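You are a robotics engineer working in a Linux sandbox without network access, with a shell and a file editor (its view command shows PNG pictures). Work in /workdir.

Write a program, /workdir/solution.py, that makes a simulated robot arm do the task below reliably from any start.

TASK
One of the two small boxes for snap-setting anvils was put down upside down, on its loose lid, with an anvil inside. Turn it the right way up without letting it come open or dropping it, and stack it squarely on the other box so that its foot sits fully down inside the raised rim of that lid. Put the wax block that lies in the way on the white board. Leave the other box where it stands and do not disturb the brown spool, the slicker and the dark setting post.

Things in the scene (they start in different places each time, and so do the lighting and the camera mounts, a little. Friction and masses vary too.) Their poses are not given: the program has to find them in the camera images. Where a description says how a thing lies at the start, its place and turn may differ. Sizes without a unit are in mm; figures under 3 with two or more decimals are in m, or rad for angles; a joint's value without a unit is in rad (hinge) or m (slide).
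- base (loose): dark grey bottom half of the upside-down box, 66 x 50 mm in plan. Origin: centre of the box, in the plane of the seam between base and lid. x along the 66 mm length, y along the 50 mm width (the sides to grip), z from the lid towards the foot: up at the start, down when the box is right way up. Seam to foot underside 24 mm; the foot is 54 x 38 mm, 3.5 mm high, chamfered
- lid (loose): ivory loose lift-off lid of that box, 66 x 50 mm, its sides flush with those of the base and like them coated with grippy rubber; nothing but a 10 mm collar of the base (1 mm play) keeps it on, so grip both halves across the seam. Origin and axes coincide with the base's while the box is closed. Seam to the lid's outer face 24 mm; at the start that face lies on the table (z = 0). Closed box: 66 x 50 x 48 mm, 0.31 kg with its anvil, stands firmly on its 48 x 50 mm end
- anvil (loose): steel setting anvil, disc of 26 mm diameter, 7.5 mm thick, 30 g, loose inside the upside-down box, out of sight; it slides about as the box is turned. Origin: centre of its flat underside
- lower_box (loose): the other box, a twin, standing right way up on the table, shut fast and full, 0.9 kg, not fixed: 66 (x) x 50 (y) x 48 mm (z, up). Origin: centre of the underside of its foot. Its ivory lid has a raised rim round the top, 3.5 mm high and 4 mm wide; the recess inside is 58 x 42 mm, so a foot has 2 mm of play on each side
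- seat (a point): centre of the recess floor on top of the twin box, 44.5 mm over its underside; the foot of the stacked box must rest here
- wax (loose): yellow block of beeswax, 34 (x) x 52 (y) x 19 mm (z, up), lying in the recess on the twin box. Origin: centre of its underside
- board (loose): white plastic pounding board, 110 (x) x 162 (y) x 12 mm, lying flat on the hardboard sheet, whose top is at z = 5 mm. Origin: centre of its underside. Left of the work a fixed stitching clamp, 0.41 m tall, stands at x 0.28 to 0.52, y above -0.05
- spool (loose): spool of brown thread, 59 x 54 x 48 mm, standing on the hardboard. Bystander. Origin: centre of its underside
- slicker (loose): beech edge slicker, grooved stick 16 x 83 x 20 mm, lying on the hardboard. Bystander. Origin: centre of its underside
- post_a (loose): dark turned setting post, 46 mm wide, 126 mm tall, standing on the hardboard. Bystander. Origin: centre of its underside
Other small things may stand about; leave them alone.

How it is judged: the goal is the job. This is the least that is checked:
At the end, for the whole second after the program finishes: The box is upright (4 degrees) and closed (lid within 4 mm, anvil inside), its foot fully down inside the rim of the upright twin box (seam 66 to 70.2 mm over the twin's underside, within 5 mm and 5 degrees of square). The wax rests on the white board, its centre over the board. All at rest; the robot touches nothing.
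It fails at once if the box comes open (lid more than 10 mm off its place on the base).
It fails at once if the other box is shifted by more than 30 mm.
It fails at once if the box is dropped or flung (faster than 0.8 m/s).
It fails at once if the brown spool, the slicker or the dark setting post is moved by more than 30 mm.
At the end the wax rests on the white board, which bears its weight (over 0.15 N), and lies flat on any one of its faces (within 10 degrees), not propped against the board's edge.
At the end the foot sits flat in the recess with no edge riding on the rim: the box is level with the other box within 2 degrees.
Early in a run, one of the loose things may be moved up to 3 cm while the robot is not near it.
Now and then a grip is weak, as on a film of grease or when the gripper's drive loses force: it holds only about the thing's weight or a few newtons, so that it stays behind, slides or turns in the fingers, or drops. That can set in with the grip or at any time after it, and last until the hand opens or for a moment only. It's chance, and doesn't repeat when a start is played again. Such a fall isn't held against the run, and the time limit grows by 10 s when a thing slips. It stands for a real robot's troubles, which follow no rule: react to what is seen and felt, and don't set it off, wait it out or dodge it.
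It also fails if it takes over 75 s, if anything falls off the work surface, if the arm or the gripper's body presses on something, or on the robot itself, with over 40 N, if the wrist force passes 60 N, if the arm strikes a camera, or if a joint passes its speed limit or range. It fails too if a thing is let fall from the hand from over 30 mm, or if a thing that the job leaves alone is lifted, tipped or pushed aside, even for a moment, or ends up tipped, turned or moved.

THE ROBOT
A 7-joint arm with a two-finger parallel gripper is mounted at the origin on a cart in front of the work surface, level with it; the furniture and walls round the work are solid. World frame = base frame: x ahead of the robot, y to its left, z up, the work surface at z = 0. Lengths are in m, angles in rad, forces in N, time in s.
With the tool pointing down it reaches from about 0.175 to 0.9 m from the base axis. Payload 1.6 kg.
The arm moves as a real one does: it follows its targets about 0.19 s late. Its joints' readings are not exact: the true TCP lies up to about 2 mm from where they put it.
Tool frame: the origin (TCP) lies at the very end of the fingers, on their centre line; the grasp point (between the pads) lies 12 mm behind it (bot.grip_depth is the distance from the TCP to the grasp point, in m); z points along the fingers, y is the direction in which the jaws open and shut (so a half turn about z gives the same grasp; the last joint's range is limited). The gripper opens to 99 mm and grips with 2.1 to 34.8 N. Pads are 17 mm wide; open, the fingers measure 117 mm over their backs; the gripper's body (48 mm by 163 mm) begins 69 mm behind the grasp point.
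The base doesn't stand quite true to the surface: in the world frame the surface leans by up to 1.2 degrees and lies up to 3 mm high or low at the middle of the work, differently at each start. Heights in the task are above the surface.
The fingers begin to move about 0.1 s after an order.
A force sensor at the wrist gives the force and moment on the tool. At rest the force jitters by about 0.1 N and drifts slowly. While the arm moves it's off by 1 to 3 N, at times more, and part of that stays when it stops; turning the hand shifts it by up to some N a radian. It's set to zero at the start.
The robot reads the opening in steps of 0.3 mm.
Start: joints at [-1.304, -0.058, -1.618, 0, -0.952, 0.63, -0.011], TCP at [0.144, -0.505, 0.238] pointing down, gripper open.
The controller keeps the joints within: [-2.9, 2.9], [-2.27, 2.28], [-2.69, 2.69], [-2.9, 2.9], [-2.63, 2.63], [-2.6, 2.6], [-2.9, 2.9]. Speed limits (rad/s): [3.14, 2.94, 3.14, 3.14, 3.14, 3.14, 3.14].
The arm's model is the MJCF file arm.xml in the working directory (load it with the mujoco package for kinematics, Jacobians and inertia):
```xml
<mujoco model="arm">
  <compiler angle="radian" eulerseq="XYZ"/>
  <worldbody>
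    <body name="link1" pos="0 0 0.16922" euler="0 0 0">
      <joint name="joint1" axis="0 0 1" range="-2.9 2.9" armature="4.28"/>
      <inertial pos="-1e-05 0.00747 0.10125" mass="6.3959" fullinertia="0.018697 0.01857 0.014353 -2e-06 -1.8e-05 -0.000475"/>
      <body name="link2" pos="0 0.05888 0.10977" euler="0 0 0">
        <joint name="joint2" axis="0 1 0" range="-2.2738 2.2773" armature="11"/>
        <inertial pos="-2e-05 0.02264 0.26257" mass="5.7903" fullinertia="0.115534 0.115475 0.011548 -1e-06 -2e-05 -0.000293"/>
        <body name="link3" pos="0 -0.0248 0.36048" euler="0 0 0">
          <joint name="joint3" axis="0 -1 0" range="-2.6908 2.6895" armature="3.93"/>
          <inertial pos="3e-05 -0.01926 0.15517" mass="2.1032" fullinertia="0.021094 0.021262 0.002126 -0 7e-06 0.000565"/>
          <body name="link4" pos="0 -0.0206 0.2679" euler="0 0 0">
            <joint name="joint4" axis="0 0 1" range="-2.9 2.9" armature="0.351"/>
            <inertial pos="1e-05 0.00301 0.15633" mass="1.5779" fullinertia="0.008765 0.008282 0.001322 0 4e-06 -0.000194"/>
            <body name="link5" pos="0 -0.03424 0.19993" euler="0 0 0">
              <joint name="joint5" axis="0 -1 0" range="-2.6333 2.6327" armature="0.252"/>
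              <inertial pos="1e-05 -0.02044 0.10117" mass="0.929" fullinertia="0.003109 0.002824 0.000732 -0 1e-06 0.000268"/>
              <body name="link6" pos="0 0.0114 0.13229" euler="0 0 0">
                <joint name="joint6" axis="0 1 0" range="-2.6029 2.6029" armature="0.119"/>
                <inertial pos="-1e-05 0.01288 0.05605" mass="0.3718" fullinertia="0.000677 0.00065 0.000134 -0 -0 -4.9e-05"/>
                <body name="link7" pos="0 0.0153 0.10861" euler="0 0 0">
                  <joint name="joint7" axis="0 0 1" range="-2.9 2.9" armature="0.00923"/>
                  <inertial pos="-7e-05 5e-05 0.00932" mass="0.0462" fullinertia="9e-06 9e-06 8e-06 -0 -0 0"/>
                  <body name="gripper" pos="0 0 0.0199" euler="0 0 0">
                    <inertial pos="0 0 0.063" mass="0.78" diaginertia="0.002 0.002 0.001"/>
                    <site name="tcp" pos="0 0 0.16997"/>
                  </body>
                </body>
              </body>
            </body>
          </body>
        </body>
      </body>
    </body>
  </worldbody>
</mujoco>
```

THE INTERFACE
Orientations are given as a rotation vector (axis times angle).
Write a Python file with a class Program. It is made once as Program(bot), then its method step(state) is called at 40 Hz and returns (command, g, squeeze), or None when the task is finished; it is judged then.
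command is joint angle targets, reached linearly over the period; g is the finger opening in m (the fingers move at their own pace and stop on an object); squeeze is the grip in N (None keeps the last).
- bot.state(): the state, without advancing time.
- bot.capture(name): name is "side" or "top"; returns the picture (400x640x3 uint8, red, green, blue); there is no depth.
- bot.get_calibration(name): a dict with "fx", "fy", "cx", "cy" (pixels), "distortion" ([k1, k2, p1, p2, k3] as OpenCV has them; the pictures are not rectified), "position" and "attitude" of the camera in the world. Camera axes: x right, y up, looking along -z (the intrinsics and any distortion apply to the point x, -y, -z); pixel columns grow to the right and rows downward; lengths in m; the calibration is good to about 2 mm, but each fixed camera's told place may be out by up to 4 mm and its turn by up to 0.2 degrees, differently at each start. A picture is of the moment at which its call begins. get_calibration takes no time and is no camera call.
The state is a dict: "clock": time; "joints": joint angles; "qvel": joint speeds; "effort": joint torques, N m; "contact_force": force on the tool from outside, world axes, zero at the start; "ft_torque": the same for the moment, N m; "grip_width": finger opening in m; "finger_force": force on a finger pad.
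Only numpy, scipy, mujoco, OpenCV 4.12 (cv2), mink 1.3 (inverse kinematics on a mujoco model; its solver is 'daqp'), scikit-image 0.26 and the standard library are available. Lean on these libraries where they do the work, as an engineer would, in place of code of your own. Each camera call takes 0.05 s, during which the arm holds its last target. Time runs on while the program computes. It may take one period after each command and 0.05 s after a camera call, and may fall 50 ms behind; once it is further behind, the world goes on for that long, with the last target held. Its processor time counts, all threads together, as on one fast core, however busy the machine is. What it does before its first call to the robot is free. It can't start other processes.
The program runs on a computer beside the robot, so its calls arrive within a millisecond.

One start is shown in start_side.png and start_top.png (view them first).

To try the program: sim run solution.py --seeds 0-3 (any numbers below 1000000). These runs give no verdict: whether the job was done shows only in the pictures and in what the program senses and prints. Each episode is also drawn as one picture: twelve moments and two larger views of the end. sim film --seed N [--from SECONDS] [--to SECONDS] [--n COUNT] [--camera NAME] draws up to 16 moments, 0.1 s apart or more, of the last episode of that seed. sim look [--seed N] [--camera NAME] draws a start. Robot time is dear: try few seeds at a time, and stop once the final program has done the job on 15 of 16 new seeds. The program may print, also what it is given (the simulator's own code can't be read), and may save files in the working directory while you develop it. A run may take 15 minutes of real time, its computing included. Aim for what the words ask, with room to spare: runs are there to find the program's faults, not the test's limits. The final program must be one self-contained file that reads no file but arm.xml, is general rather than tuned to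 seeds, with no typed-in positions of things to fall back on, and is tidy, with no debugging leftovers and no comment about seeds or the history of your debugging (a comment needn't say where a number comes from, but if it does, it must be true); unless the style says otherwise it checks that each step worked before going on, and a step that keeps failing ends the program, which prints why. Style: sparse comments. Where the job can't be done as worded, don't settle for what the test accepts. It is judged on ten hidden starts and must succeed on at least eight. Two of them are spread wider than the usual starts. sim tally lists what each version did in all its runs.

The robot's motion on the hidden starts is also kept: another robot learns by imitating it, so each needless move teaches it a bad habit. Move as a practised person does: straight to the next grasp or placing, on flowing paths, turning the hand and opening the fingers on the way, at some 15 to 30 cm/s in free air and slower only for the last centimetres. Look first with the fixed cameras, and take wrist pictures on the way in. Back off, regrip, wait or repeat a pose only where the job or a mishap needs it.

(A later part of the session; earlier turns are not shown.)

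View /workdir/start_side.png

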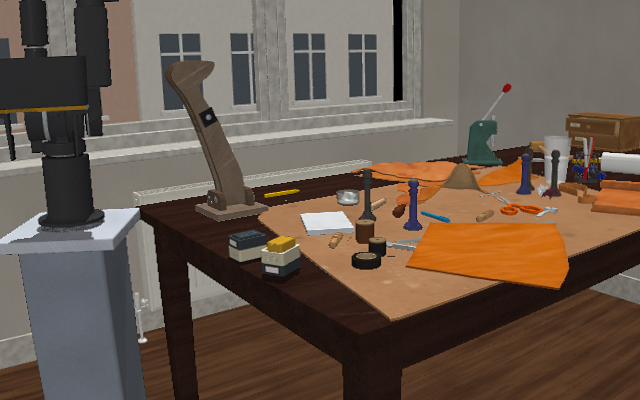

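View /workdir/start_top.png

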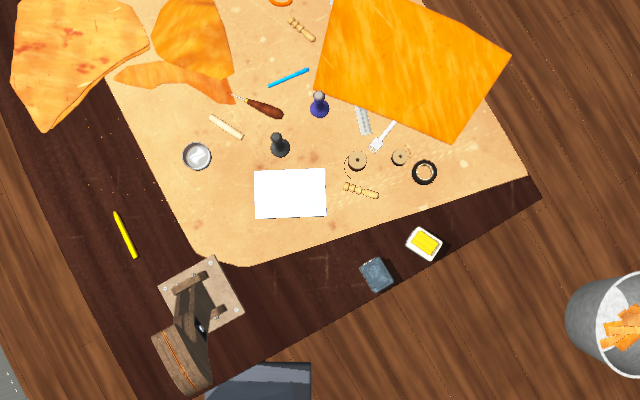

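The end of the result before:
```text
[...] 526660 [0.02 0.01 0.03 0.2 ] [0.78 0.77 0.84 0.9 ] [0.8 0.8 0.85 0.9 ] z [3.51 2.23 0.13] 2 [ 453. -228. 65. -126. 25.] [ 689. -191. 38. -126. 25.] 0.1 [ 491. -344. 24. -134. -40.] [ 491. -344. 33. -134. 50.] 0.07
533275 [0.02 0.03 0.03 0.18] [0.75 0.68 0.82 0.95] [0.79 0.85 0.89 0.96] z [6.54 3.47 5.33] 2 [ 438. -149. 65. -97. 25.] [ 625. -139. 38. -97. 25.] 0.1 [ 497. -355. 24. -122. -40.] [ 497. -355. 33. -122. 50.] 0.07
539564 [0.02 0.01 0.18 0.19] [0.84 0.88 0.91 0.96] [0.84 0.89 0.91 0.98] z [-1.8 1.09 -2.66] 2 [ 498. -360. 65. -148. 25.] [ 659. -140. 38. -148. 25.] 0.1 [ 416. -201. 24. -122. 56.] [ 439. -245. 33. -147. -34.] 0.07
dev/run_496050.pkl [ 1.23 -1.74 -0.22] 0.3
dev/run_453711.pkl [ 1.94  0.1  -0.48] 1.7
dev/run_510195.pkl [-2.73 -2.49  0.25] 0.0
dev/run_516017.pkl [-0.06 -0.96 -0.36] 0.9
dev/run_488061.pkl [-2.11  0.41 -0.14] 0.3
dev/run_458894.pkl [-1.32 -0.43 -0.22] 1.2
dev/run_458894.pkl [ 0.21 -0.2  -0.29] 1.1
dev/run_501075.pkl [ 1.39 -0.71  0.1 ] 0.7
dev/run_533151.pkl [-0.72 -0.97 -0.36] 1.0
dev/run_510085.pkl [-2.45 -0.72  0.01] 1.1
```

```bash
cd /workdir && wc -l solution.py && sed -n 1,620p solution.py
```

```bash
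cd /workdir && sed -n 620,1250p solution.py; cat dev/wrap.py
```

```text
1197 solution.py
"""Clear the wax off the twin box, turn the upside-down box over and stack it on the twin.

The box is turned in two quarter turns just above the table, resting on its end in between.
Things are located by fitting drawn models to the two camera pictures. The job is a
generator that yields once per control period, so it can look and think while the arm moves.
"""
import time
from collections import deque, namedtuple
from itertools import product

import cv2
import mink
import mujoco
import numpy as np
from scipy.spatial.transform import Rotation

DT = 0.025
DEG = np.pi / 180
UP = np.array([0.0, 0.0, 1.0])

BOX = np.array([0.066, 0.050, 0.048])
WAX = np.array([0.034, 0.052, 0.019])
BOARD = np.array([0.110, 0.162, 0.012])
RIM = 0.0035
SHEET = 0.005

FAST, CARRY, NEAR, SLOW, CREEP = 0.28, 0.2, 0.11, 0.035, 0.012
TURN_RATE = 70 * DEG
JOINT_RATE = 2.6
BOX_SQUEEZE, WAX_SQUEEZE = 34.0, 15.0
TURN_GAPS = 0.009, 0.014  # between the table and the box at the start and the end of a turn
HOVER = 0.016  # between the rim and the box's foot while they are lined up
LEANS = np.array([50, 42, 58, 34, 64, 26]) * DEG  # of the hand at the end of a quarter turn
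BOARD_SPOTS = [(0, 0), *product((0.018, -0.018), (0.04, -0.04))]
MAX_MISHAPS, MAX_MOVES = 7, 7

IVORY, GREY, YELLOW = 1, 2, 4
SUB = 4  # models are drawn this much finer than the pictures


class Mishap(Exception):
    pass


def rot(axis, angle):
    return Rotation.from_euler(axis, angle).as_matrix()


def wrap(angle, period=2 * np.pi):
    return (angle + period / 2) % period - period / 2


def heading(v):
    return np.arctan2(v[1], v[0])


def level(yaw):
    return np.array([np.cos(yaw), np.sin(yaw), 0.0])


def apart(a, b):
    return np.hypot(*(a[:2] - b[:2]))


def grid(xs, ys, zs):
    return np.array(list(product(xs, ys, zs)))


# ---------------------------------------------------------------- models

Part = namedtuple("Part", "points faces normals material")


def prism(length, width, z0, z1, material, radius=0.0, facets=0):
    outline = []
    for k, (sx, sy) in enumerate([(1, 1), (-1, 1), (-1, -1), (1, -1)]):
        for a in (k + np.linspace(0, 1, facets + 1)) * np.pi / 2:
            outline.append([sx * (length / 2 - radius) + radius * np.cos(a),
                            sy * (width / 2 - radius) + radius * np.sin(a)])
    n = len(outline)
    points = np.array([[x, y, z] for z in (z0, z1) for x, y in outline])
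    faces = [np.array([i, (i + 1) % n, (i + 1) % n + n, i + n]) for i in range(n)]
    faces += [np.arange(n), np.arange(n, 2 * n)]
    sides = np.cross(np.roll(points[:n], -1, 0) - points[:n], UP)
    return Part(points, faces, np.vstack([sides, -UP, UP]), material)


def patch(centre, a, b, material):
    points = centre + np.array([[1, 1], [-1, 1], [-1, -1], [1, -1]]) @ np.array([a, b])
    return Part(points, [np.arange(4)], np.cross(a, b)[None], material)


# The box's z axis points from its foot to its lid here. The bright lid looks a little larger than it is.
SHELL = [prism(*BOX[:2] + 0.0008, 0, BOX[2] / 2, IVORY, 0.0045, 2),
         prism(*BOX[:2], RIM - BOX[2] / 2, 0, GREY, 0.0045, 2),
         patch([0, 0, BOX[2] / 2], [0.029, 0, 0], [0, 0.021, 0], IVORY)]
SHELL += [patch([s * BOX[0] / 2, 0, -0.0105], [0, s * 0.015, 0], [0, 0, 0.006], IVORY) for s in (1, -1)]
FOOT = prism(0.054, 0.038, -BOX[2] / 2, RIM - BOX[2] / 2, GREY)
WAX_BLOCK = prism(*WAX[:2], -WAX[2] / 2, WAX[2] / 2, YELLOW, 0.005, 1)
WAX_OVER_RIM = prism(*WAX[:2], RIM - WAX[2] / 2, WAX[2] / 2, YELLOW, 0.005, 1)
SLAB = prism(*BOARD[:2], -BOARD[2] / 2, BOARD[2] / 2, IVORY | GREY)
HAND_BODY = [prism(0.045, 0.159, -0.1573, -0.073, GREY, 0.016, 3),
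             prism(0.040, 0.151, -0.1574, -0.1573, IVORY, 0.014, 3)]

UPRIGHT, INVERTED = np.eye(3), rot("x", np.pi)
ON_END, ON_SIDE = rot("y", np.pi / 2), rot("x", np.pi / 2)


class Thing(namedtuple("Thing", "parts size p R")):
    """A model with the position of its centre and its attitude."""

    def moved(self, shift, turn):
        return self._replace(p=self.p + shift, R=cv2.Rodrigues(turn)[0] @ self.R)

    def distance(self, points):
        outside = np.abs((points - self.p) @ self.R) - self.size / 2
        return np.linalg.norm(np.maximum(outside, 0), axis=-1) + np.minimum(outside.max(-1), 0)

    def covers(self, point, margin=0.0):
        return self.distance(np.r_[point[:2], self.p[2]]) <= 0 and np.all(
            (np.abs((point - self.p) @ self.R) < self.size / 2 - margin) | (np.abs(self.R[2]) > 0.7))

    @property
    def half_height(self):
        return np.abs(self.R[2]) @ self.size / 2

    @property
    def bottom(self):
        return self.p[2] - self.half_height

    @property
    def top(self):
        return self.p[2] + self.half_height

    def resting(self, xy, floor):
        return self._replace(p=np.r_[xy[:2], floor + self.half_height])


def squared(R):
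    """The nearest attitude in which a block rests on a face."""
    axis = np.argmax(np.abs(R[2]))
    return Rotation.align_vectors(UP, R[:, axis] * np.sign(R[2, axis]))[0].as_matrix() @ R


def box_model(R):
    return Thing(SHELL if R[2, 2] > 0.9 else SHELL + [FOOT], BOX, np.zeros(3), R)


def block(xs, ys, zs, yaw=0.0):
    spans, R = np.array([xs, ys, zs]), rot("z", yaw)
    return Thing([], np.ptp(spans, axis=1), R @ spans.mean(1), R)


# The fixed stitching clamp (foot, stem, head) and the arm's own base.
FIXTURES = [block((0.32, 0.475), (-0.232, -0.08), (0, 0.06), 29 * DEG),
            block((0.29, 0.43), (-0.195, -0.135), (0, 0.27), 29 * DEG),
            block((0.24, 0.37), (-0.197, -0.135), (0.27, 0.41), 29 * DEG),
            block((-0.09, 0.09), (-0.09, 0.09), (0, 0.36))]


# ---------------------------------------------------------------- vision

class Camera:
    def __init__(self, c):
        self.K = np.array([[c["fx"], 0, c["cx"]], [0, c["fy"], c["cy"]], [0, 0, 1]])
        self.distortion = np.array(c["distortion"], float)
        self.position = np.array(c["position"], float)
        self.R = Rotation.from_rotvec(c["attitude"]).as_matrix() * [1, -1, -1]

    def project(self, points):
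        local = (np.reshape(points, (-1, 3)) - self.position) @ self.R
        return cv2.projectPoints(local, np.zeros(3), np.zeros(3), self.K, self.distortion)[0][:, 0]

    def on_plane(self, pixels, z):
        xy = cv2.undistortPoints(np.array(pixels, float).reshape(-1, 1, 2), self.K, self.distortion)[:, 0]
        rays = np.c_[xy, np.ones(len(xy))] @ self.R.T
        return self.position + rays * (z - self.position[2]) / rays[:, 2:]

    def pixels_per_metre(self, point):
        return self.K[0, 0] / np.linalg.norm(point - self.position)


def classify(image):
    r, g, b = cv2.split(image.astype(np.float32))
    material = np.zeros(r.shape, np.uint8)
    neutral = (g > 0.86 * r) & (b > np.maximum(0.66 * r, r - 58))
    material[neutral] = GREY
    material[neutral & (r > 80) & ((b < 0.95 * r) | (r > 240))] = IVORY
    material[(g > 0.7 * r) & (b < 0.42 * g) & (r > 90)] = YELLOW
    return material


def model_points(things):
    return np.vstack([part.points @ t.R.T + t.p for t in things for part in t.parts])


class View:
    """One picture, with the pixels that the robot hides masked out."""

    def __init__(self, camera, image, joints, opening):
        self.camera, self.image, self.joints, self.opening = camera, image, joints, opening
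        self.material = classify(image)
        self.free = np.ones(image.shape[:2], np.uint8)

    def mask(self, limbs, blocks):
        self.free[:] = 1
        for a, b, radius in limbs:
            ends = self.camera.project([a, b]).round().astype(int)
            width = 2 * radius * max(map(self.camera.pixels_per_metre, (a, b)))
            cv2.line(self.free, ends[0], ends[1], 0, int(width))
        for points in blocks:
            cv2.fillConvexPoly(self.free, cv2.convexHull(self.camera.project(points).round().astype(np.int32)), 0)

    def blobs(self, mask, z, shortest, longest):
        """Rectangles (pixel at the centre, yaw of the long side, sides) round blobs of a fitting size."""
        mask = cv2.morphologyEx(mask.astype(np.uint8), cv2.MORPH_CLOSE, np.ones((3, 3)))
        mask = cv2.morphologyEx(mask * self.free, cv2.MORPH_OPEN, np.ones((5, 5)))
        for outline in cv2.findContours(mask, cv2.RETR_EXTERNAL, cv2.CHAIN_APPROX_SIMPLE)[0]:
            points = self.camera.on_plane(outline, z)[:, :2]
            centre, sides, angle = cv2.minAreaRect(points.astype(np.float32))
            if shortest < min(sides) and max(sides) < longest and 0.2 < np.hypot(*centre) < 0.95:
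                yaw = (angle + 90 * (sides[1] > sides[0])) * DEG
                yield self.camera.project([*centre, z]), yaw, sorted(sides, reverse=True)

    def window(self, thing, margin):
        uv = self.camera.project(model_points([thing]))
        size = np.array(self.free.shape[::-1])
        x0, y0 = np.clip(uv.min(0).astype(int) - margin, 0, size - 2)
        x1, y1 = np.clip(uv.max(0).astype(int) + margin + 2, 2, size)
        return np.s_[y0:y1, x0:x1]

    def draw(self, things, window, scale):
        """A picture of face numbers, counted from 1 through all the things; 0 is background."""
        rows, cols = window
        canvas = np.zeros(((rows.stop - rows.start) * scale, (cols.stop - cols.start) * scale), np.uint8)
        uv = self.camera.project(model_points(things))
        uv = (16 * ((uv - [cols.start, rows.start] + 0.5) * scale - 0.5)).round().astype(np.int32)
        layers, point, number = [], 0, 1
        for thing in things:
            eye = (self.camera.position - thing.p) @ thing.R
            for part in thing.parts:
                depth = np.linalg.norm(eye - part.points.mean(0))
                facing = ((eye - part.points[[f[0] for f in part.faces]]) * part.normals).sum(1) > 0
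                layers += [(-depth, number + i, point + part.faces[i]) for i in np.flatnonzero(facing)]
                point, number = point + len(part.points), number + len(part.faces)
        for _, face, outline in sorted(layers, key=lambda layer: layer[:2]):
            cv2.fillConvexPoly(canvas, uv[outline], int(face), cv2.LINE_8, 4)
        return canvas

    def count(self, thing, others=()):
        """How many of the thing's pixels have the right colour, are in sight, and there are in all."""
        window = self.window(thing, 1)
        materials = np.array([0] + [part.material for part in thing.parts for _ in part.faces])
        faces = self.draw([thing, *others], window, 3)[1::3, 1::3]
        seen = (faces > 0) & (faces < len(materials)) & (self.free[window] > 0)
        right = np.count_nonzero(materials[faces[seen]] & self.material[window][seen])
        whole = cv2.contourArea(cv2.convexHull(self.camera.project(model_points([thing])).astype(np.float32)))
        return right, seen.sum(), whole

    def shows(self, thing, others=(), share=0.5):
        _, seen, whole = self.count(thing, others)
        return seen > share * whole

    def follow(self, thing, others):
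        """The thing slid level to where its colours match best, if that is clearly elsewhere."""
        window = self.window(thing, 18)
        materials = np.array([0] + [part.material for part in thing.parts for _ in part.faces])
        drawn = materials[self.draw([thing], window, 3)[1::3, 1::3]][16:-16, 16:-16]
        if min(drawn.shape) < 5:
            return thing
        visible = self.free[window] * (self.draw(others, window, 1) == 0 if others else 1)
        score = sum(cv2.matchTemplate(np.float32(np.where(self.material[window] & m, 1, -1) * visible),
                                      np.float32(drawn == m), cv2.TM_CCORR) for m in np.unique(drawn)[1:])
        _, best, _, place = cv2.minMaxLoc(score)
        if best - score[16, 16] < 0.2 * np.count_nonzero(drawn):
            return thing
        return thing._replace(p=self.camera.on_plane(self.camera.project(thing.p) + place - 16, thing.p[2])[0])

    def linearise(self, scene, x, steps, blur):
        """Normal equations for the difference between the picture and the drawn scene."""
        window = self.window(scene(x)[0], 8)
        image = self.image[window].astype(np.float32)
        free = self.free[window].astype(np.float32)[..., None]
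        size = image.shape[1::-1]
        faces = self.draw(scene(x), window, SUB)

        # The background is continued inwards from round the models; each face takes its mean colour.
        drawn = (faces[SUB // 2::SUB, SUB // 2::SUB] > 0).astype(np.uint8)
        clear = (1 - cv2.dilate(drawn, np.ones((5, 5))))[..., None] * free
        around = cv2.GaussianBlur(np.dstack([image * clear, clear]), (0, 0), 1.5)
        background = np.where(clear > 0, image, around[..., :3] / (around[..., 3:] + 1e-9))
        fine = faces[1::2, 1::2]
        sums = cv2.resize(np.dstack([image * free, free]), fine.shape[::-1], interpolation=cv2.INTER_NEAREST)
        sums = np.array([np.bincount(fine.ravel(), sums[..., c].ravel(), 256) for c in range(4)]).T
        palette = np.c_[(sums[:, :3] + 0.01 * image.mean()) / (sums[:, 3:] + 0.01), np.full(256, 255)]
        palette[0] = 0
        palette = palette.round().astype(np.uint8)[None]

        def paint(numbers):
            layer = cv2.resize(cv2.LUT(cv2.merge([numbers] * 4), palette), size, interpolation=cv2.INTER_AREA)
            return layer[..., :3] + background * (1 - layer[..., 3:] / np.float32(255))

        def soften(difference):
            return cv2.GaussianBlur(difference * free, (0, 0), blur)

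        residual = soften(image - paint(faces))
        J = np.zeros((len(x), residual.size), np.float32)
        for i in np.flatnonzero(steps):
            step = np.diag(steps)[i]
            ahead, behind = (paint(self.draw(scene(x + s * step), window, SUB)) for s in (1, -1))
            J[i] = soften(ahead - behind).ravel() / (2 * steps[i])
            yield
        weighted = J * np.repeat(1 / np.sqrt(1 + (residual ** 2).mean(2) / 20 ** 2), 3) / 40 ** 2
        return weighted @ J.T, weighted @ residual.ravel()


def slide(direction, spread):
    return np.r_[direction, 0, 0, 0], spread


def swivel(axis, spread):
    return np.r_[0, 0, 0, axis], spread


ON_A_SURFACE = [slide([1, 0, 0], 0.01), slide([0, 1, 0], 0.01), swivel(UP, 0.2), slide(UP, 0.004)]


def fit(views, thing, freedoms, others=(), riders=()):
    """Move a thing along the freedoms, each with its likely spread, until it matches the pictures."""
    axes, spreads = map(np.array, zip(*freedoms))
    shifts = axes[:, :3].any(1)
    steps = np.where(shifts, 0.001, 0.03)
    views = [view for view in views if view.shows(thing, others, 0.2)]

    def scene(x):
        shift, turn = np.split(x @ axes, 2)
        return [t.moved(shift, turn) for t in (thing, *riders)] + list(others)

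    x, blur = np.zeros(len(axes)), 1.8
    for _ in range(9):
        H, g = np.diag(spreads ** -2), -x / spreads ** 2
        for view in views:
            # A camera has no say in shifts along its line of sight, or in turns across it.
            sight = (thing.p - view.camera.position) / np.linalg.norm(thing.p - view.camera.position)
            seen = np.where(shifts, np.abs(axes[:, :3] @ sight) < 0.9, np.abs(axes[:, 3:] @ sight) > 0.35)
            dH, dg = yield from view.linearise(scene, x, steps * seen, blur)
            H, g = H + dH, g + dg
        change = np.clip(1.3 * np.linalg.solve(H, g), -4 * steps, 4 * steps)
        x = x + change
        largest = np.abs(change / steps).max()
        if blur < 1 and largest < 0.2:
            break
        blur = 1.8 if largest > 1.2 else 0.8
    return scene(x)[0]


def agreement(views, thing, others=()):
    right, seen, _ = np.sum([view.count(thing, others) for view in views], 0)
    return right / (seen + 40)


class Scene:
    """Where the things are believed to be."""

    def __init__(self):
        self.wax = self.twin = self.box = self.board = None
        self.floor = 0.0
        self.posts, self.measured = [], set()

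    def others(self, name):
        things = [getattr(self, n) for n in ("wax", "twin", "box") if n != name]
        return [] if name == "board" else [t for t in things if t is not None]

    def guess_board(self, top):
        red, blue = top.image[..., 0], top.image[..., 2]
        for mask in (top.material > 0, (red > 160) & (blue > 0.88 * red)):
            for pixel, yaw, _ in top.blobs(mask, 0.017, 0.095, 0.18):
                board = Thing([SLAB], BOARD, None, rot("z", yaw + np.pi / 2))
                yield self.under(top, pixel, board, self.floor + SHEET)

    def guess_wax(self, top):
        for pixel, yaw, _ in top.blobs(top.material == YELLOW, 0.04, 0.012, 0.07):
            flat = Thing([WAX_OVER_RIM], WAX, None, rot("z", yaw + np.pi / 2))
            on_twin = self.under(top, pixel, flat, self.floor + BOX[2] - RIM)
            if self.twin is None or apart(on_twin.p, self.twin.p) < 0.04:
                yield on_twin
            if self.twin is not None:
                for R in (flat.R, flat.R @ ON_END, rot("z", yaw) @ ON_SIDE):
                    wax = self.under(top, pixel, Thing([WAX_BLOCK], WAX, None, R), self.floor + SHEET / 2)
                    below = [t.top for t in (self.board, self.box, self.twin) if t is not None and t.covers(wax.p)]
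                    yield self.under(top, pixel, wax, max(below)) if below else wax

    def guess_twin(self, top):
        for pixel, yaw, _ in top.blobs(top.material > 0, 0.024, 0.04, 0.09):
            twin = self.under(top, pixel, box_model(rot("z", yaw)), self.floor)
            if apart(twin.p, (self.twin or self.wax).p) < 0.045:
                yield twin

    def guess_box(self, top):
        mask = (top.material & (IVORY | GREY)) > 0
        window = top.window(self.twin, 3)
        mask[window] &= cv2.dilate(top.draw([self.twin], window, 1), np.ones((3, 3))) == 0
        for pixel, yaw, _ in top.blobs(mask, 0.024, 0.035, 0.095):
            attitudes = [(0, INVERTED)]
            if self.box is not None:
                attitudes += [(0, UPRIGHT), (0, ON_SIDE), (2, ON_SIDE)] + [(k, ON_END) for k in range(4)]
            for quarters, R in attitudes:
                box = self.under(top, pixel, box_model(rot("z", yaw + quarters * np.pi / 2) @ R), self.floor)
                if box.p[1] < -0.05 and 0.05 < apart(box.p, self.twin.p) and (
                        self.box is None or apart(box.p, self.box.p) < 0.4):
                    yield box
        if self.box is not None and not self.twin.covers(self.wax.p):
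            yield self.twin.resting(self.twin.p, self.twin.top - RIM)

    @staticmethod
    def under(top, pixel, thing, floor):
        return thing.resting(top.camera.on_plane(pixel, floor + thing.half_height)[0], floor)

    def find(self, views, name):
        """Keep the belief about a thing or take a guess that the pictures support better."""
        top, old, others = views[0], getattr(self, name), self.others(name)
        guesses = list(getattr(self, "guess_" + name)(top))
        best, score = old, 0.0
        if old is not None:
            score = agreement(views, old, others) + 0.04
            if not top.shows(old, others, 0.3) and score > 0.5:
                return True
            guesses.append(top.follow(old, others))
        for guess in guesses:
            guess_score = agreement(views, guess, others)
            if guess_score > score:
                best, score = guess, guess_score
            yield
        if score > 0.5 and best is not old:
            setattr(self, name, best)
            self.measured.discard(name)
        return score > 0.5 or (old is not None and not top.shows(old, others, 0.3))

    def refine(self, views, name):
        thing, others, freedoms, riders = getattr(self, name), self.others(name), ON_A_SURFACE, []
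        if not views[0].shows(thing, share=0.93 if name == "twin" and name in self.measured else 0.45):
            return
        if self.wax.parts[0] is WAX_OVER_RIM:
            self.wax = self.wax.resting(self.wax.p, self.twin.top - RIM)
            if name == "wax":
                thing, freedoms = self.wax, freedoms[:-1]
            elif name == "twin":
                others, riders = [self.box], [self.wax]
        setattr(self, name, (yield from fit(views, thing, freedoms, others, riders)))
        self.measured.add(name)
        self.floor = self.twin.bottom

    def update(self, views, names, refine=True):
        for name in names:
            if not (yield from self.find(views, name)):
                raise Mishap(f"the {name} is not to be seen")
        for name in names if refine else ():
            yield from self.refine(views, name)

    def sure_of(self, views, name):
        thing, others = getattr(self, name), self.others(name)
        return views[0].shows(thing, others, 0.6) and agreement(views, thing, others) > 0.7

    def find_posts(self, top):
        """Dark things on the bright sheet are all taken to be as tall as the setting post."""
        red, blue = top.image[..., 0], top.image[..., 2]
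        around = cv2.morphologyEx(red, cv2.MORPH_CLOSE, np.ones((35, 35)))
        dark = (around > 150) & (red < 0.6 * around) & (blue > 0.55 * red)
        posts = [post for post in self.posts if not top.shows(post, share=0.9)]
        for pixel, yaw, sides in top.blobs(dark, SHEET, 0.015, 0.12):
            size = np.r_[np.maximum(sides, 0.046), 0.135]
            post = Thing([prism(*size[:2], -0.07, 0.07, GREY)], size, None, rot("z", yaw))
            post = post.resting(top.camera.on_plane(pixel, SHEET)[0], 0.0)
            ring = [post.p * [1, 1, 0] + post.R @ (0.75 * size * level(a)) for a in np.arange(24) * 15 * DEG]
            u, v = np.clip(top.camera.project(ring).astype(int), 0, np.array(red.shape[::-1]) - 1).T
            if np.mean(red[v, u] > 150) > 0.6 and min(t.distance(post.p) for t in (self.box, *FIXTURES)) > 0.025:
                posts.append(post)
        self.posts = posts

    def wax_cleared(self):
        return self.board.covers(self.wax.p, 0.012)

    def stacked(self):
        offset = (self.box.p - self.twin.p) @ self.twin.R - (BOX[2] - RIM) * UP
        askew = wrap(heading(self.box.R[:, 0]) - heading(self.twin.R[:, 0]), np.pi)
        return (self.box.R[2, 2] > np.cos(2.5 * DEG) and abs(askew) < 5 * DEG
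                and np.abs(offset[:2]).max() < 0.0035 and abs(offset[2]) < 0.0016)


# ---------------------------------------------------------------- the arm
# A hand pose is (x, y, z, yaw, lean): the grasp point, with the wrist leaning towards the yaw.

def hand_attitude(pose):
    return Rotation.from_euler("ZY", [pose[3], pose[4] + np.pi]).as_matrix()


def backed(pose, distance):
    return pose - distance * np.r_[hand_attitude(pose)[:, 2], 0, 0]


def raised(pose, distance):
    return pose + [0, 0, distance, 0, 0]


def at_height(pose, z):
    return raised(pose, z - pose[2])


def grip_yaws(thing, axis):
    """The two yaws at which the jaws close along one of the thing's axes."""
    yaw = heading(thing.R[:, axis]) + np.pi / 2
    return [heading(thing.p) + wrap(yaw + k * np.pi - heading(thing.p)) for k in (0, 1)]


class Hold:
    """A thing as it sits in the hand."""

    def __init__(self, thing, p, R):
        self.size, self.p, self.R = thing.size, (thing.p - p) @ R, R.T @ thing.R

    def seen_from(self, p, R):
        model = box_model(R @ self.R) if self.size is BOX else Thing([WAX_BLOCK], WAX, None, R @ self.R)
        return model._replace(p=p + R @ self.p)

    def at(self, pose):
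        return self.seen_from(pose[:3], hand_attitude(pose))

    def pose_over(self, xy, floor, yaw, lean):
        carried = self.at(np.array([0, 0, 0, yaw, lean]))
        return np.r_[carried.resting(xy, floor).p - carried.p, yaw, lean]


class Kinematics:
    LIMB_RADII = (0.1, 0.075, 0.06, 0.055, 0.05, 0.035)
    BODY_POINTS = grid([-0.024, 0.024], np.linspace(-0.082, 0.082, 9), np.linspace(-0.069, -0.158, 4))

    def __init__(self, model, grip_depth):
        self.depth, self.range = grip_depth, model.jnt_range
        self.configuration = mink.Configuration(model)
        self.frame = mink.FrameTask("tcp", "site", position_cost=1.0, orientation_cost=0.3)
        self.posture = mink.PostureTask(model, cost=np.array([1, 1, 1, 1, 20, 20, 1]) * 1e-4)
        self.limits = [mink.ConfigurationLimit(model, min_distance_from_limits=0.06)]

    def solve(self, pose, q, iterations=2):
        R = hand_attitude(pose)
        self.frame.set_target(mink.SE3.from_rotation_and_translation(
            mink.SO3.from_matrix(R), pose[:3] + self.depth * R[:, 2]))
        self.configuration.update(q)
        for _ in range(iterations):
            dq = mink.solve_ik(self.configuration, [self.frame, self.posture], 1.0, "daqp", 1e-4, limits=self.limits)
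            self.configuration.integrate_inplace(dq, 1.0)
        return self.configuration.q

    def hand(self, q):
        self.configuration.update(q)
        data = self.configuration.data
        R = data.site_xmat[0].reshape(3, 3).copy()
        return data.site_xpos[0] - self.depth * R[:, 2], R

    def limbs(self, q):
        """Capsules along the links, then round the two wrist housings."""
        self.configuration.update(q)
        joints = self.configuration.data.xpos[1:].copy()
        axis = self.configuration.data.xmat[5].reshape(3, 3)[:, 1]
        links = list(zip(joints, joints[1:], self.LIMB_RADII))
        links[3] = (joints[3], joints[4] + 0.04 * axis, self.LIMB_RADII[3])
        return links + [(joints[4], joints[4] + 0.07 * axis, 0.055), (joints[5], joints[5] - 0.06 * axis, 0.048)]

    def blocks(self, q, opening):
        """Corner points of the fingers, their roots and, last, the hand's body."""
        p, R = self.hand(q)
        shapes = []
        for side in (1, -1):
            inner, back = side * opening / 2, side * (opening / 2 + 0.0105)
            shapes += [np.vstack([grid([-0.01, 0.01], [inner, back], [0.013]),
                                  grid([-0.016, 0.016], [inner, back], [-0.07])]),
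                       grid([-0.02, 0.02], [inner, back + side * 0.02], [-0.061, -0.072])]
        shapes.append(grid([-0.026, 0.026], [-0.083, 0.083], [-0.067, -0.16]))
        return [shape @ R.T + p for shape in shapes]

    def clearance(self, q, opening, obstacles):
        """The least gap to (boxes, posts); posts and fixtures are only roughly known and get thrice the room."""
        p, R = self.hand(q)
        back = opening / 2 + 0.009
        fingers = grid([-0.009, 0.009], [-back, back], np.linspace(self.depth, -0.06, 5))
        points, radii = [np.vstack([fingers, self.BODY_POINTS]) @ R.T + p], [0.0] * (20 + len(self.BODY_POINTS))
        for a, b, radius in self.limbs(q)[:1:-1]:
            points.append(np.linspace(a, b, 4))
            radii += [radius - 0.01] * 4
        points, radii = np.vstack(points), np.array(radii)
        boxes, posts = obstacles
        return min((thing.distance(points) - radii).min() / factor
                   for things, factor in ((boxes, 1), (posts + FIXTURES, 3)) for thing in things)

    def try_pose(self, pose, q, opening, obstacles, iterations=3):
        """The joints and their clearance at a pose; the clearance is -1 out of comfortable reach."""
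        q = self.solve(pose, q, iterations)
        if np.linalg.norm(self.hand(q)[0] - pose[:3]) > 0.003 or np.any(np.abs(q) > self.range[:, 1] - 0.1):
            return q, -1.0
        return q, self.clearance(q, opening, obstacles)

    def try_path(self, poses, q, opening, obstacles, to_beat):
        least = np.inf
        for a, b in zip(poses, poses[1:]):
            n = int(np.linalg.norm((b - a) / [0.05, 0.05, 0.05, 0.3, 0.3])) + 1
            for pose in np.linspace(a, b, n + 1)[1:]:
                previous, (q, clearance) = q, self.try_pose(pose, q, opening, obstacles)
                least = min(least, clearance if np.abs(q - previous).max() < 0.6 else -1.0)
                if least <= to_beat:
                    return least
                yield
        return least


class Motion:
    """Leads the hand through waypoints; two moving averages round off corners, starts and stops."""

    def __init__(self, pose):
        self.waypoints = deque()
        self.halt(pose)
```

```text
        self.halt(pose)

    def halt(self, pose):
        self.waypoints.clear()
        self.lead = self.pose = pose
        self.averages = [deque([pose] * n, n) for n in (9, 4)]

    def add(self, pose, speed, turn_rate=TURN_RATE):
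        self.waypoints.append((pose, speed, turn_rate))

    def advance(self):
        left = DT
        while self.waypoints and left > 0:
            goal, speed, turn_rate = self.waypoints[0]
            gap = goal - self.lead
            needed = max(np.linalg.norm(gap[:3]) / speed, np.linalg.norm(gap[3:]) / turn_rate)
            self.lead = self.waypoints.popleft()[0] if needed <= left else self.lead + gap * left / needed
            left -= needed
        self.pose = self.lead
        for average in self.averages:
            average.append(self.pose)
            self.pose = np.mean(average, 0)
        return self.pose


# ---------------------------------------------------------------- the job

# grip and release are hand poses; height is the least height of the hand when it travels.
Plan = namedtuple("Plan", "name grip release width opening height")


class Program:
    def __init__(self, bot):
        cv2.setNumThreads(1)
        model = mujoco.MjModel.from_xml_path("arm.xml")
        self.bot, self.arm, self.scene = bot, Kinematics(model, bot.grip_depth), Scene()
        self.arm.posture.set_target(model.qpos0)
        self.arm.solve(np.array([0, 0, 1, 0, 0]), model.qpos0)  # loads the solver before the clock starts

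        self.state = bot.state()
        self.cameras = {name: Camera(bot.get_calibration(name)) for name in ("top", "side")}
        self.calibrated = False
        self.q = self.state["joints"].copy()
        self.arm.posture.set_target(self.q)
        p, R = self.arm.hand(self.q)
        self.home = np.r_[p, heading(-R[:, 0]), 0.0]
        self.motion = Motion(self.home)
        self.opening, self.squeeze = self.state["grip_width"], WAX_SQUEEZE
        self.forces = deque([self.state["contact_force"]] * 10, 10)
        self.plan = self.hold = self.station = None
        self.watch_width = self.watch_force = self.seated = False
        self.job = self.work()

    def step(self, state):
        self.state = state
        self.forces.append(state["contact_force"])
        trouble = self.trouble()
        try:
            self.job.throw(Mishap(trouble)) if trouble else next(self.job)
        except StopIteration:
            return None
        change = self.arm.solve(self.motion.advance(), self.q) - self.q
        self.q = self.q + change / max(1.0, np.abs(change).max() / (JOINT_RATE * DT))
        return self.q, self.opening, self.squeeze

    def trouble(self):
        if self.watch_width and not self.holding():
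            return f"the {self.plan.name} slipped out of the fingers"
        if self.watch_force and self.state["finger_force"] < 0.6 * self.squeeze:
            return f"the grip on the {self.plan.name} went weak"
        if self.motion.waypoints and np.linalg.norm(self.forces[-1] - self.forces[0]) > 25:
            self.forces.extend([self.forces[-1]] * 10)
            return "the hand ran into something"
        return None

    def holding(self):
        return abs(self.state["grip_width"] - self.plan.width) < 0.0035

    def work(self):
        mishaps = []
        while len(mishaps) <= MAX_MISHAPS:
            try:
                yield from self.recover() if mishaps else self.survey()
                for _ in range(MAX_MOVES):
                    if not self.scene.wax_cleared():
                        yield from self.clear_wax()
                    elif not self.seated:
                        yield from self.move_box()
                    else:
                        yield from self.settle(0.003)
                        print("Done: the box is stacked and the wax is on the board.")
                        return
                print("Giving up: the things do not stay where they are put.")
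                return
            except Mishap as mishap:
                self.watch_width = self.watch_force = False
                self.motion.halt(self.motion.pose)
                mishaps.append(mishap)
                print(f"At {self.state['clock']:.1f} s: {mishap}.")
        print(f"Giving up after {len(mishaps)} mishaps, the last being that {mishaps[-1]}.")

    # ---- waiting, looking and thinking

    def hand(self):
        return self.arm.hand(self.state["joints"])

    def until(self, condition, failure, seconds=8.0):
        deadline = self.state["clock"] + seconds
        while not condition():
            if self.state["clock"] > deadline:
                raise Mishap(failure)
            yield

    def near(self, pose, distance, angle):
        p, R = self.hand()
        return (np.linalg.norm(p - pose[:3]) < distance
                and Rotation.from_matrix(R.T @ hand_attitude(pose)).magnitude() < angle)

    def within(self, pose, distance, angle=np.pi):
        yield from self.until(lambda: self.near(pose, distance, angle), "the arm did not arrive")

    def rest(self, seconds):
        end = self.state["clock"] + seconds
        while self.state["clock"] < end:
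            yield

    def settle(self, distance=0.0015):
        yield from self.until(lambda: not self.motion.waypoints, "the arm did not arrive")
        yield from self.within(self.motion.lead, distance, 10 * distance)

    def think(self, work):
        """Run a computation in slices that fit into the control periods."""
        while True:
            deadline = time.process_time() + 0.017
            try:
                while time.process_time() < deadline:
                    next(work)
            except StopIteration as done:
                return done.value
            yield

    def mask(self, view, hand_body=True):
        view.mask(self.arm.limbs(view.joints), self.arm.blocks(view.joints, view.opening)[:None if hand_body else -1])

    def look(self, names=("top", "side")):
        views = []
        for name in names:
            # The arm holds its target during a capture; a double stride before and after evens that out.
            moving = bool(self.motion.waypoints)
            if moving:
                self.motion.advance()
                yield
            state = self.bot.state()
            views.append(View(self.cameras[name], self.bot.capture(name), state["joints"], state["grip_width"]))
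            self.mask(views[-1])
            if moving:
                self.motion.advance()
                yield
        if self.hold:
            setattr(self.scene, self.plan.name, self.hold.seen_from(*self.arm.hand(views[-1].joints)))
        return views

    def calibrate(self, views):
        """Shift each camera so that it sees the hand where the joints put it."""
        for view in views:
            hand = Thing(HAND_BODY, None, *self.arm.hand(view.joints))
            self.mask(view, hand_body=False)
            seen = yield from fit([view], hand, [slide(axis, 0.005) for axis in view.camera.R.T[:2]])
            view.camera.position -= seen.p - hand.p
            self.mask(view)
        self.calibrated = True

    def survey(self):
        views = yield from self.look()
        names = ("wax", "twin", "box", "board") if self.scene.twin is None else ("board", "box", "twin", "wax")
        yield from self.think(self.scene.update(views, names, refine=self.calibrated))
        self.scene.find_posts(views[0])
        return views

    # ---- planning

    def choose(self, options, build, obstacles, what):
        """Adopt the plan of the cheapest (cost, grip, *choices) option that is clear, or else the least tight."""
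        best, most, tried, paths = None, 0.002, {}, 0

        def clear(pose):
            key = tuple(pose.round(3))
            if key not in tried:
                q = np.clip([heading(pose), 0.3, -1.6, 0, -0.9, 0.6, heading(pose) - pose[3]], -2.6, 2.6)
                tried[key] = self.arm.try_pose(pose, q, 0.05, obstacles, 6)[1]
            return tried[key] > most

        for _, grip, *choices in sorted(options, key=lambda option: option[0]):
            plan, path = clear(grip) and build(clear, grip, *choices) or (None, None)
            if plan:
                path = [self.motion.pose, *self.way_in(plan), grip, *path]
                clearance = yield from self.arm.try_path(path, self.q, plan.opening, obstacles, most)
                if clearance > most:
                    best, most = plan, clearance
                paths += 1
                if most > 0.008 or (best and paths > 12):
                    break
            yield
        if best is None:
            raise Mishap(f"there is no clear way to move the {what}")
        self.plan = best

    def outward(self, point, yaw):
        """The sense of leaning that takes the wrist away from the clutter and out of the top camera's way."""
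        return 1.0 if level(yaw) @ (point - self.scene.board.p) > 0 else -1.0

    def astride(self, grip):
        gap = grip - self.motion.lead
        return np.linalg.norm(gap[:3]) < 0.025 and abs(gap[3]) < 20 * DEG

    def way_in(self, plan):
        """Waypoints to just short of a grip."""
        if self.astride(plan.grip):
            return [plan.grip]
        start, near = self.motion.lead, backed(plan.grip, 0.035 if plan.width < 0.04 else 0.06)
        if np.linalg.norm((start - near) / [1, 1, 1, 8, 8]) < 0.08:
            return [near]
        far = backed(near, 0.06)
        way = [at_height(far, max(far[2], plan.height)), near]
        if start[2] < plan.height - 0.01:
            way.insert(0, at_height(start + 0.1 * (far - start), plan.height))
        return way

    def wax_grip(self, yaw, lean):
        wax, twin = self.scene.wax, self.scene.twin
        support = twin.top if twin.covers(wax.p) else wax.bottom
        tip = self.arm.depth * np.cos(lean) + 0.0085 * abs(np.sin(lean))
        z = max(support + 0.003 + tip, wax.top - 0.008)
        return backed(np.r_[wax.p[:2], z - 0.006, yaw, lean], 0.006 / np.cos(lean))

    def wax_way(self, plan):
        start, end = at_height(plan.grip, plan.height), at_height(plan.release, plan.height)
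        return [raised(plan.grip, 0.012), start + 0.08 * (end - start), end + 0.1 * (start - end),
                raised(plan.release, 0.025)]

    def wax_plan(self, clear, grip, width, turn, spot, height):
        scene = self.scene
        p = scene.board.p + scene.board.R[:, :2] @ spot
        release = np.r_[p[:2], scene.board.top + grip[2] - scene.wax.bottom, grip[3] + turn, grip[4]]
        plan = Plan("wax", grip, release, width, width + 0.022, scene.floor + height)
        return clear(release) and (plan, [*self.wax_way(plan), release])

    def plan_wax(self):
        scene, options = self.scene, []
        axis = next(i for i in np.argsort(WAX) if abs(scene.wax.R[2, i]) < 0.5)
        for yaw, lean in product(grip_yaws(scene.wax, axis), (25 * DEG, 5 * DEG)):
            grip = self.wax_grip(yaw, lean * self.outward(scene.wax.p, yaw))
            for turn, spot, height in product(np.array([0, 35, -35, 70, -70]) * DEG, BOARD_SPOTS, (0.1, 0.18)):
                cost = 0.5 * abs(yaw - self.motion.lead[3]) - 4 * lean + abs(turn) + 8 * np.hypot(*spot) + 15 * height
                options.append((cost, grip, WAX[axis], turn, spot, height))
        return self.choose(options, self.wax_plan, ([scene.box], scene.posts), "wax")

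    @staticmethod
    def turn_way(hold, start, end):
        """Waypoints that turn the box just clear of the table, the first straight above the start."""
        floors = hold.at(start).bottom + np.linspace(*TURN_GAPS, 7)
        return [hold.pose_over(hold.at(pose).p, floor, *pose[3:])
                for pose, floor in zip(np.linspace(start, end, 7), floors)]

    def stack_way(self, hold, start, end):
        """Waypoints from the table, through the rest of the turn, to just above the twin."""
        box, twin = hold.at(start), self.scene.twin
        hover = hold.pose_over(twin.p, twin.top + HOVER, *end[3:])
        if twin.covers(box.p):
            return [raised(start, TURN_GAPS[0]), hover]
        low = self.turn_way(hold, start, np.r_[start[:4], end[4]])[:5 if abs(end[4] - start[4]) > 0.1 else 1]
        high = hold.pose_over(box.p + 0.08 * (twin.p - box.p), twin.top + HOVER + 0.008, start[3], end[4])
        return [*low, high, raised(hover + 0.06 * (high - hover), 0.008), hover]

    def seats(self, yaw, sense):
        """(cost, pose) for the ways to hold the box on the twin after a grip at this yaw."""
        twin = self.scene.twin
        for final_yaw, lean in product(grip_yaws(twin, 0 if abs(self.scene.box.R[2, 1]) > 0.7 else 1), LEANS):
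            cost = 0.8 * abs(final_yaw - yaw) + 2 * abs(lean - LEANS[0]) - sense * self.outward(twin.p, final_yaw)
            yield cost, np.array([*twin.p[:2], twin.p[2] + BOX[2] - RIM, final_yaw, sense * lean])

    def stack_plan(self, clear, grip, shape, seat):
        plan = Plan("box", grip, seat, *shape)
        hold = Hold(self.scene.box, grip[:3], hand_attitude(grip))
        return clear(seat) and (plan, [*self.stack_way(hold, grip, seat), seat])

    def first_turn_plan(self, clear, grip, shape, shift, swerve):
        """Stand the box on its end, shifted towards the twin and turned in yaw so that it can go on from there."""
        box, twin = self.scene.box, self.scene.twin
        quarter = -np.sign(grip[4]) * np.pi / 2
        spot = box.p + shift * (twin.p - box.p) / apart(twin.p, box.p)
        release = np.array([*spot[:2], box.bottom + BOX[0] / 2, grip[3] + swerve, grip[4] + quarter])
        if not clear(release):
            return None
        for _, seat in sorted(self.seats(release[3], np.sign(quarter)), key=lambda option: option[0]):
            regrip = np.array([*release[:4], seat[4] - quarter])
            if clear(seat) and clear(regrip):
                first = Hold(box, grip[:3], hand_attitude(grip))
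                second = Hold(first.at(release), regrip[:3], hand_attitude(regrip))
                return (Plan("box", grip, release, *shape),
                        [*self.turn_way(first, grip, release)[2::2], release, regrip,
                         *self.stack_way(second, regrip, seat)[2:], seat])
        return None

    def plan_box(self):
        box, twin, options = self.scene.box, self.scene.twin, []
        axis = 0 if abs(box.R[2, 1]) > 0.7 else 1
        upright, inverted = box.R[2, 2] > 0.9, box.R[2, 2] < -0.9
        shifts = [shift for shift in (0.0, 0.05, 0.11) if shift == 0 or apart(box.p, twin.p) - shift > 0.115]
        for yaw, sense, (spare, height, penalty) in product(
                grip_yaws(box, axis), (1, -1), [(0.02, 0.105, 0), (0.02, 0.17, 0.4), (0.012, 0.105, 0.7)]):
            shape = BOX[axis], BOX[axis] + spare, self.scene.floor + height
            base = 0.6 * abs(yaw - self.motion.lead[3]) + penalty
            if inverted:
                grips = [np.r_[box.p, yaw, sense * (lean - np.pi / 2)] for lean in LEANS]
                for swerve in np.array([0, 25, -25, 50, -50, 80, -80]) * DEG:
< truncated lines 317-339 >
...1:
                yield from self.within(way[-1], 0.07, 12 * DEG)
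            views = yield from self.look()
            if not self.calibrated:
                yield from self.think(self.calibrate(views))
            names = ["box", "twin", "wax"] if name == "wax" else ["box", "twin"]
            yield from self.think(self.scene.update(views, names))
            self.scene.find_posts(views[0])
            thing = getattr(self.scene, name)
            axis = np.argmin(np.abs(expected.R[2]))
            spin = wrap(heading(thing.R[:, axis]) - heading(expected.R[:, axis]), np.pi)
            same_rest = np.allclose(np.abs(thing.R[2]), np.abs(expected.R[2]), atol=0.2)
            same_lid = name == "wax" or thing.R[:, 2] @ expected.R[:, 2] > 0.9
            if same_rest and same_lid and apart(thing.p, expected.p) < 0.014 and abs(spin) < 12 * DEG:
                return spin
        raise Mishap(f"the {name} does not stay put")

    def grip(self, pose, squeeze):
        plan = self.plan = self.plan._replace(grip=pose)
        if not self.astride(pose):
            self.motion.add(backed(pose, 0.028), NEAR)
        self.motion.add(pose, 0.8 * NEAR)
        yield from self.settle(0.0025)
        unloaded = np.mean(self.forces, 0)[2]
        self.opening, self.squeeze = plan.width - 0.015, squeeze
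        yield from self.until(lambda: self.state["finger_force"] > 0.8 * squeeze,
                              f"the fingers got no firm grip on the {plan.name}", 0.8)
        if not self.holding():
            raise Mishap(f"the fingers closed on something other than the {plan.name}'s sides")

        # Closing jaws centre the thing and turn it square.
        thing, R = getattr(self.scene, plan.name), hand_attitude(pose)
        side = thing.R[:, np.argmax(np.abs(R[:, 1] @ thing.R))]
        twist = wrap(heading(R[:, 1]) - heading(side), np.pi)
        self.hold = Hold(thing.moved(R[:, 1] * (R[:, 1] @ (pose[:3] - thing.p)), twist * UP), pose[:3], R)
        self.watch_width = self.watch_force = True
        return unloaded

    def touch_down(self, pose, margin):
        """Lower until the support is felt. Returns the height of that moment over the expected one."""
        if self.motion.waypoints or self.motion.lead[2] > pose[2] + margin:
            self.motion.add(raised(pose, margin), 0.7 * SLOW)
        self.motion.add(raised(pose, -0.007), CREEP)
        yield from self.within(pose, 0.03, 15 * DEG)

        def down():
            rise = np.array(self.forces)[:, 2]
            rise -= rise[:5].mean()
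            # The force reading drifts while the hand is still turning.
            threshold = 2.5 if self.near(pose, 0.03, 3 * DEG) else 6.0
            return (rise[-1] > threshold and rise[-2] > 1.2) or self.hand()[0][2] < pose[2] - 0.0055

        yield from self.until(down, "the arm did not come down")
        self.watch_width = self.watch_force = False
        height = self.hand()[0][2]
        self.motion.halt(at_height(self.motion.pose, height - 0.0005))
        return height - pose[2]

    def let_go(self):
        plan = self.plan
        if self.hold:
            thing = self.hold.seen_from(*self.hand())
            setattr(self.scene, plan.name, thing._replace(R=squared(thing.R)))
        self.hold, self.opening = None, plan.opening
        yield from self.until(lambda: self.state["grip_width"] > min(plan.width + 0.008, plan.opening - 0.002),
                              "the fingers did not open", 1.5)

    def clear_wax(self):
        scene = self.scene
        spin = yield from self.reach("wax", self.plan_wax)
        yaw, lean = self.plan.grip[3:]
        yield from self.grip(self.wax_grip(yaw + spin, lean), WAX_SQUEEZE)

        way = self.wax_way(self.plan)
        for pose, speed in zip(way, (0.7 * NEAR, CARRY, FAST, NEAR)):
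            self.motion.add(pose, speed)
        # Once the wax is under way, a weak grip is no reason to turn back.
        yield from self.until(lambda: self.hand()[0][2] > way[0][2], "the arm did not rise")
        self.watch_force = False

        yield from self.within(way[-1], 0.07)
        views = yield from self.look()
        yield from self.think(scene.update(views, ["board"]))
        board, room = scene.board, BOARD / 2 - 0.036
        spot = board.p + board.R[:, :2] @ np.clip((self.plan.release[:3] - board.p) @ board.R[:, :2], -room[:2], room[:2])
        release = self.hold.pose_over(spot, board.top, *self.plan.release[3:])
        self.motion.add(raised(release, 0.012), 0.7 * NEAR)
        yield from self.touch_down(release, 0.005)
        yield from self.let_go()

        self.motion.add(backed(self.motion.lead, 0.025), NEAR)
        views = yield from self.look()
        yield from self.think(scene.update(views, ["wax"], refine=False))
        scene.find_posts(views[0])

    def lift_box(self, way, unloaded):
        """Set off slowly and check, by weight and by sight, that the box comes along."""
        self.motion.add(way[0], SLOW)
        if np.linalg.norm((way[1] - way[0])[:3]) < 0.025:
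            self.motion.add(way[1], NEAR, 0.5 * TURN_RATE)
        yield from self.until(lambda: self.hand()[0][2] > way[0][2] - 0.003, "the arm did not rise")
        weight = unloaded - np.mean(list(self.forces)[-4:], 0)[2]
        views = yield from self.look(["side"])
        expected = self.scene.box
        seen = yield from self.think(fit(views, expected, [slide(UP, 0.003)], self.scene.others("box")))
        if weight < 1.5 or seen.p[2] < expected.p[2] - 0.0035:
            raise Mishap("the box stayed behind")
        for pose in way[1:]:
            self.motion.add(pose, CARRY)

    def move_box(self):
        scene = self.scene
        spin = yield from self.reach("box", self.plan_box)
        box, (yaw, lean) = scene.box, self.plan.grip[3:]
        unloaded = yield from self.grip(np.r_[box.p, yaw + spin, lean], BOX_SQUEEZE)
        grip, release = self.plan.grip, self.plan.release
        self.station = box = self.hold.at(grip)

        inverted = box.R[2, 2] < -0.9
        way = (self.turn_way if inverted else self.stack_way)(self.hold, grip, release)
        yield from self.lift_box(way, unloaded)
        if inverted:
            yield from self.touch_down(raised(way[-1], -TURN_GAPS[1]), 0.007)
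            yield from self.let_go()
        else:
            yield from self.seat()
            yield from self.let_go()
            yield from self.inspect()

    def line_up(self):
        """See how the box sits in the hand and return the pose that puts it into the recess."""
        scene = self.scene
        for _ in range(3):
            yield from self.settle(0.002)
            views = yield from self.look()
            twin = scene.twin = yield from self.think(fit(views[1:], scene.twin, [slide(UP, 0.002)], [scene.box]))
            yaw, lean = self.motion.lead[3:]
            p, R = self.arm.hand(views[-1].joints)
            freedoms = [slide(level(yaw), 0.004), slide(R[:, 1], 0.002), slide(UP, 0.003)]
            box = yield from self.think(fit(views, scene.box, freedoms, [twin]))
            tilted = yield from self.think(fit(views[1:], box, [swivel(R[:, 1], 0.1), slide(UP, 0.003)], [twin]))
            if tilted.R[2, 2] < np.cos(4.5 * DEG):
                box = yield from self.think(fit(views, tilted, freedoms + [swivel(R[:, 1], 0.1)], [twin]))
            if agreement(views, box, [twin]) < 0.65:
                raise Mishap("the box has shifted in the hand")
            pitch = np.arcsin(box.R[:, 2] @ level(yaw))
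            yaw += wrap(heading(twin.R[:, 0]) - heading(box.R[:, 0]), np.pi)
            if abs(pitch) < 4.5 * DEG:
                self.hold = Hold(box._replace(R=squared(box.R)), p, R)
                return self.hold.pose_over(twin.p, twin.top - RIM, yaw, lean)
            if abs(lean - pitch) > 68 * DEG:
                break
            self.hold = Hold(box, p, R)
            self.motion.add(self.hold.pose_over(twin.p, twin.top + HOVER, yaw, lean - pitch), SLOW)
        raise Mishap("the box has turned in the hand")

    def seat(self):
        for last_try in (False, True):
            seat = yield from self.line_up()
            self.motion.add(raised(seat, RIM + 0.005), 2 * SLOW)
            if (yield from self.touch_down(seat, RIM)) < 0.0022 or last_try:
                return
            print("The foot met the rim; lining up again.")
            self.watch_width = self.watch_force = True
            self.motion.add(raised(self.motion.lead, HOVER), 2 * SLOW)

    def inspect(self):
        """Withdraw from the stack and see whether the box is seated."""
        scene = self.scene
        if self.motion.lead[2] < scene.box.top + 0.03:
            clear = backed(self.motion.lead, 0.055)
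            away = raised(backed(clear, 0.03), 0.05)
            self.motion.add(clear, 1.4 * NEAR)
            self.motion.add(away, CARRY)
            yield from self.within(away, 0.02)
        views = yield from self.look()
        yield from self.think(scene.update(views, ["board", "box", "wax"], refine=False))
        if scene.twin.covers(scene.box.p):
            nudged = [slide(UP, 0.002), slide(self.cameras["side"].R[:, 0], 0.001)]
            scene.twin = yield from self.think(fit(views[1:], scene.twin, nudged, [scene.box]))
            rocked = [swivel(np.cross(UP, self.cameras["side"].R[:, 0]), 0.05)]
            scene.box = yield from self.think(fit(views, scene.box, ON_A_SURFACE + rocked, [scene.twin]))
        self.seated = scene.stacked()
        if not self.seated:
            print("The box does not sit fully down in the rim.")
            scene.box = scene.box._replace(R=squared(scene.box.R))

    # ---- mishaps

    def put_back(self):
        """Set down what is still between the fingers, flat and on the nearest spot known to be free."""
        scene, pose = self.scene, self.motion.lead
        thing = self.hold.at(pose)
        if self.plan.name == "wax":
            over_board = scene.board.covers(thing.p, 0.02)
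            end = at_height(pose, self.plan.release[2]) if over_board else self.plan.grip
        else:
            tilt = Rotation.from_matrix(squared(thing.R) @ thing.R.T).as_rotvec() @ hand_attitude(pose)[:, 1]
            gap = apart(thing.p, scene.twin.p)
            if gap < 0.008:
                spot, floor = scene.twin.p, scene.twin.top - RIM
            else:
                spot, floor = self.station.p if gap < 0.09 else thing.p, self.station.bottom
            end = self.hold.pose_over(spot, floor, pose[3], pose[4] + tilt)
        if apart(end, pose) > 0.02:
            self.motion.add(at_height(end, pose[2]), CARRY)
        if pose[2] > end[2] + 0.014 or abs(pose[4] - end[4]) > 5 * DEG:
            self.motion.add(raised(end, 0.014), NEAR)
        self.watch_width = True
        yield from self.touch_down(end, 0.009)

    def recover(self):
        """Free the hand, then back away only as far as it takes to see the thing it was handling."""
        if self.plan is None:
            yield from self.rest(0.5)
            yield from self.survey()
            return
        scene, name = self.scene, self.plan.name
        if self.hold and self.holding():
            yield from self.put_back()
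        yield from self.let_go()
        for _ in range(5):
            yield from self.settle(0.003)
            yield from self.rest(0.2)
            try:
                if scene.sure_of((yield from self.survey()), name):
                    if name == "box" and scene.twin.covers(scene.box.p):
                        yield from self.inspect()
                    return
            except Mishap as mishap:
                print(f"Backing away, as {mishap}.")
            pose = self.motion.lead
            if pose[2] < scene.floor + 0.14:
                pose = backed(pose, 0.05)
                self.motion.add(pose, NEAR)
                pose = at_height(pose, max(pose[2], scene.floor + 0.16))
                self.motion.add(pose, CARRY)
            way = self.home[:2] - pose[:2]
            self.motion.add(np.r_[pose[:2] + way * 0.13 / max(0.13, np.hypot(*way)), pose[2:4], 0], CARRY)
        raise Mishap(f"the {name} cannot be found again")
import sys,pickle,time
sys.path.insert(0,'/workdir')
sys.dont_write_bytecode=True
import numpy as np
import solution as S
np.set_printoptions(precision=1,suppress=True,linewidth=170)
def deg(p):return np.r_[p[:3]*1e3,p[3:]/S.DEG].round(1)
def th(t):return f'{(t.p*1e3).round(1)} yaw {S.wrap(S.heading(t.R[:,1])-np.pi/2,np.pi)/S.DEG:.1f}'
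class Program(S.Program):
    def __init__(s,bot):
        s.log=[];s.shots=[];s.ev=[];super().__init__(bot)
        s.tag='%d'%(abs(bot.get_calibration('top')['position'][0])*1e6%1e6)
    def note(s,*a): s.ev.append(f"{s.state['clock']:.2f} "+' '.join(map(str,a)))
    def snap(s,what):
        sc=s.scene; s.shots.append((what,s.state['clock'],s.last,{n:getattr(sc,n) for n in('wax','twin','box','board')}))
    def look(s,*a):
        s.last=yield from super().look(*a);return s.last
    def calibrate(s,v):
        a=[x.camera.position.copy() for x in v];yield from super().calibrate(v)
        s.note('cal',[((x.camera.position-b)*1e3).round(1) for x,b in zip(v,a)])
    def reach(s,name,*a):
        r=yield from super().reach(name,*a);s.snap('reach '+name)
        s.note('reach',name,th(getattr(s.scene,name)),'twin',th(s.scene.twin),deg(s.plan.grip),deg(s.plan.release),'ag %.2f'%S.agreement(s.last,getattr(s.scene,name),s.scene.others(name)));return r
    def touch_down(s,p,m):
        if s.plan.name=='wax':s.snap('board')
        r=yield from super().touch_down(p,m);s.note('touch %.1f'%(r*1e3));return r
    def lift_box(s,l,u):
        s.last=[]
        try: yield from super().lift_box(l,u)
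        finally: s.note('lift w %.1f'%(u-np.mean(list(s.forces)[-4:],0)[2]));s.snap('lift')
    def line_up(s):
        h=s.hold
        try:
            r=yield from super().line_up();s.note('lineup',deg(r),'d',((s.hold.p-h.p)@S.hand_attitude(r).T*1e3),'ag %.2f'%S.agreement(s.last,s.scene.box,[s.scene.twin]));s.scene.box=s.hold.seen_from(*s.arm.hand(s.last[-1].joints));return r
        finally: s.snap('lineup')
    def inspect(s):
        try: yield from super().inspect()
        finally:
            sc=s.scene;s.snap('end');s.note('end off',((sc.box.p-sc.twin.p)@sc.twin.R-.0445*S.UP)*1e3,'tilt %.1f'%(np.arccos(min(1,sc.box.R[2,2]))/S.DEG),th(sc.box),'twin',th(sc.twin),'wax on board',((sc.wax.p-sc.board.p)@sc.board.R*1e3))
    def survey(s):
        try: return (yield from super().survey())
        finally: s.snap('survey')
    def step(s,st):
        try: r=super().step(st)
        except Exception:
            import traceback;traceback.print_exc(file=sys.stdout);r=None
        s.log.append((st,s.q.copy(),s.motion.pose.copy(),s.opening))
        if r is None:
            print('tag',s.tag);print('\n'.join(s.ev))
            pickle.dump((s.log,s.shots[:22]),open(f'/workdir/dev/run_{s.tag}.pkl','wb'))
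        return r
```

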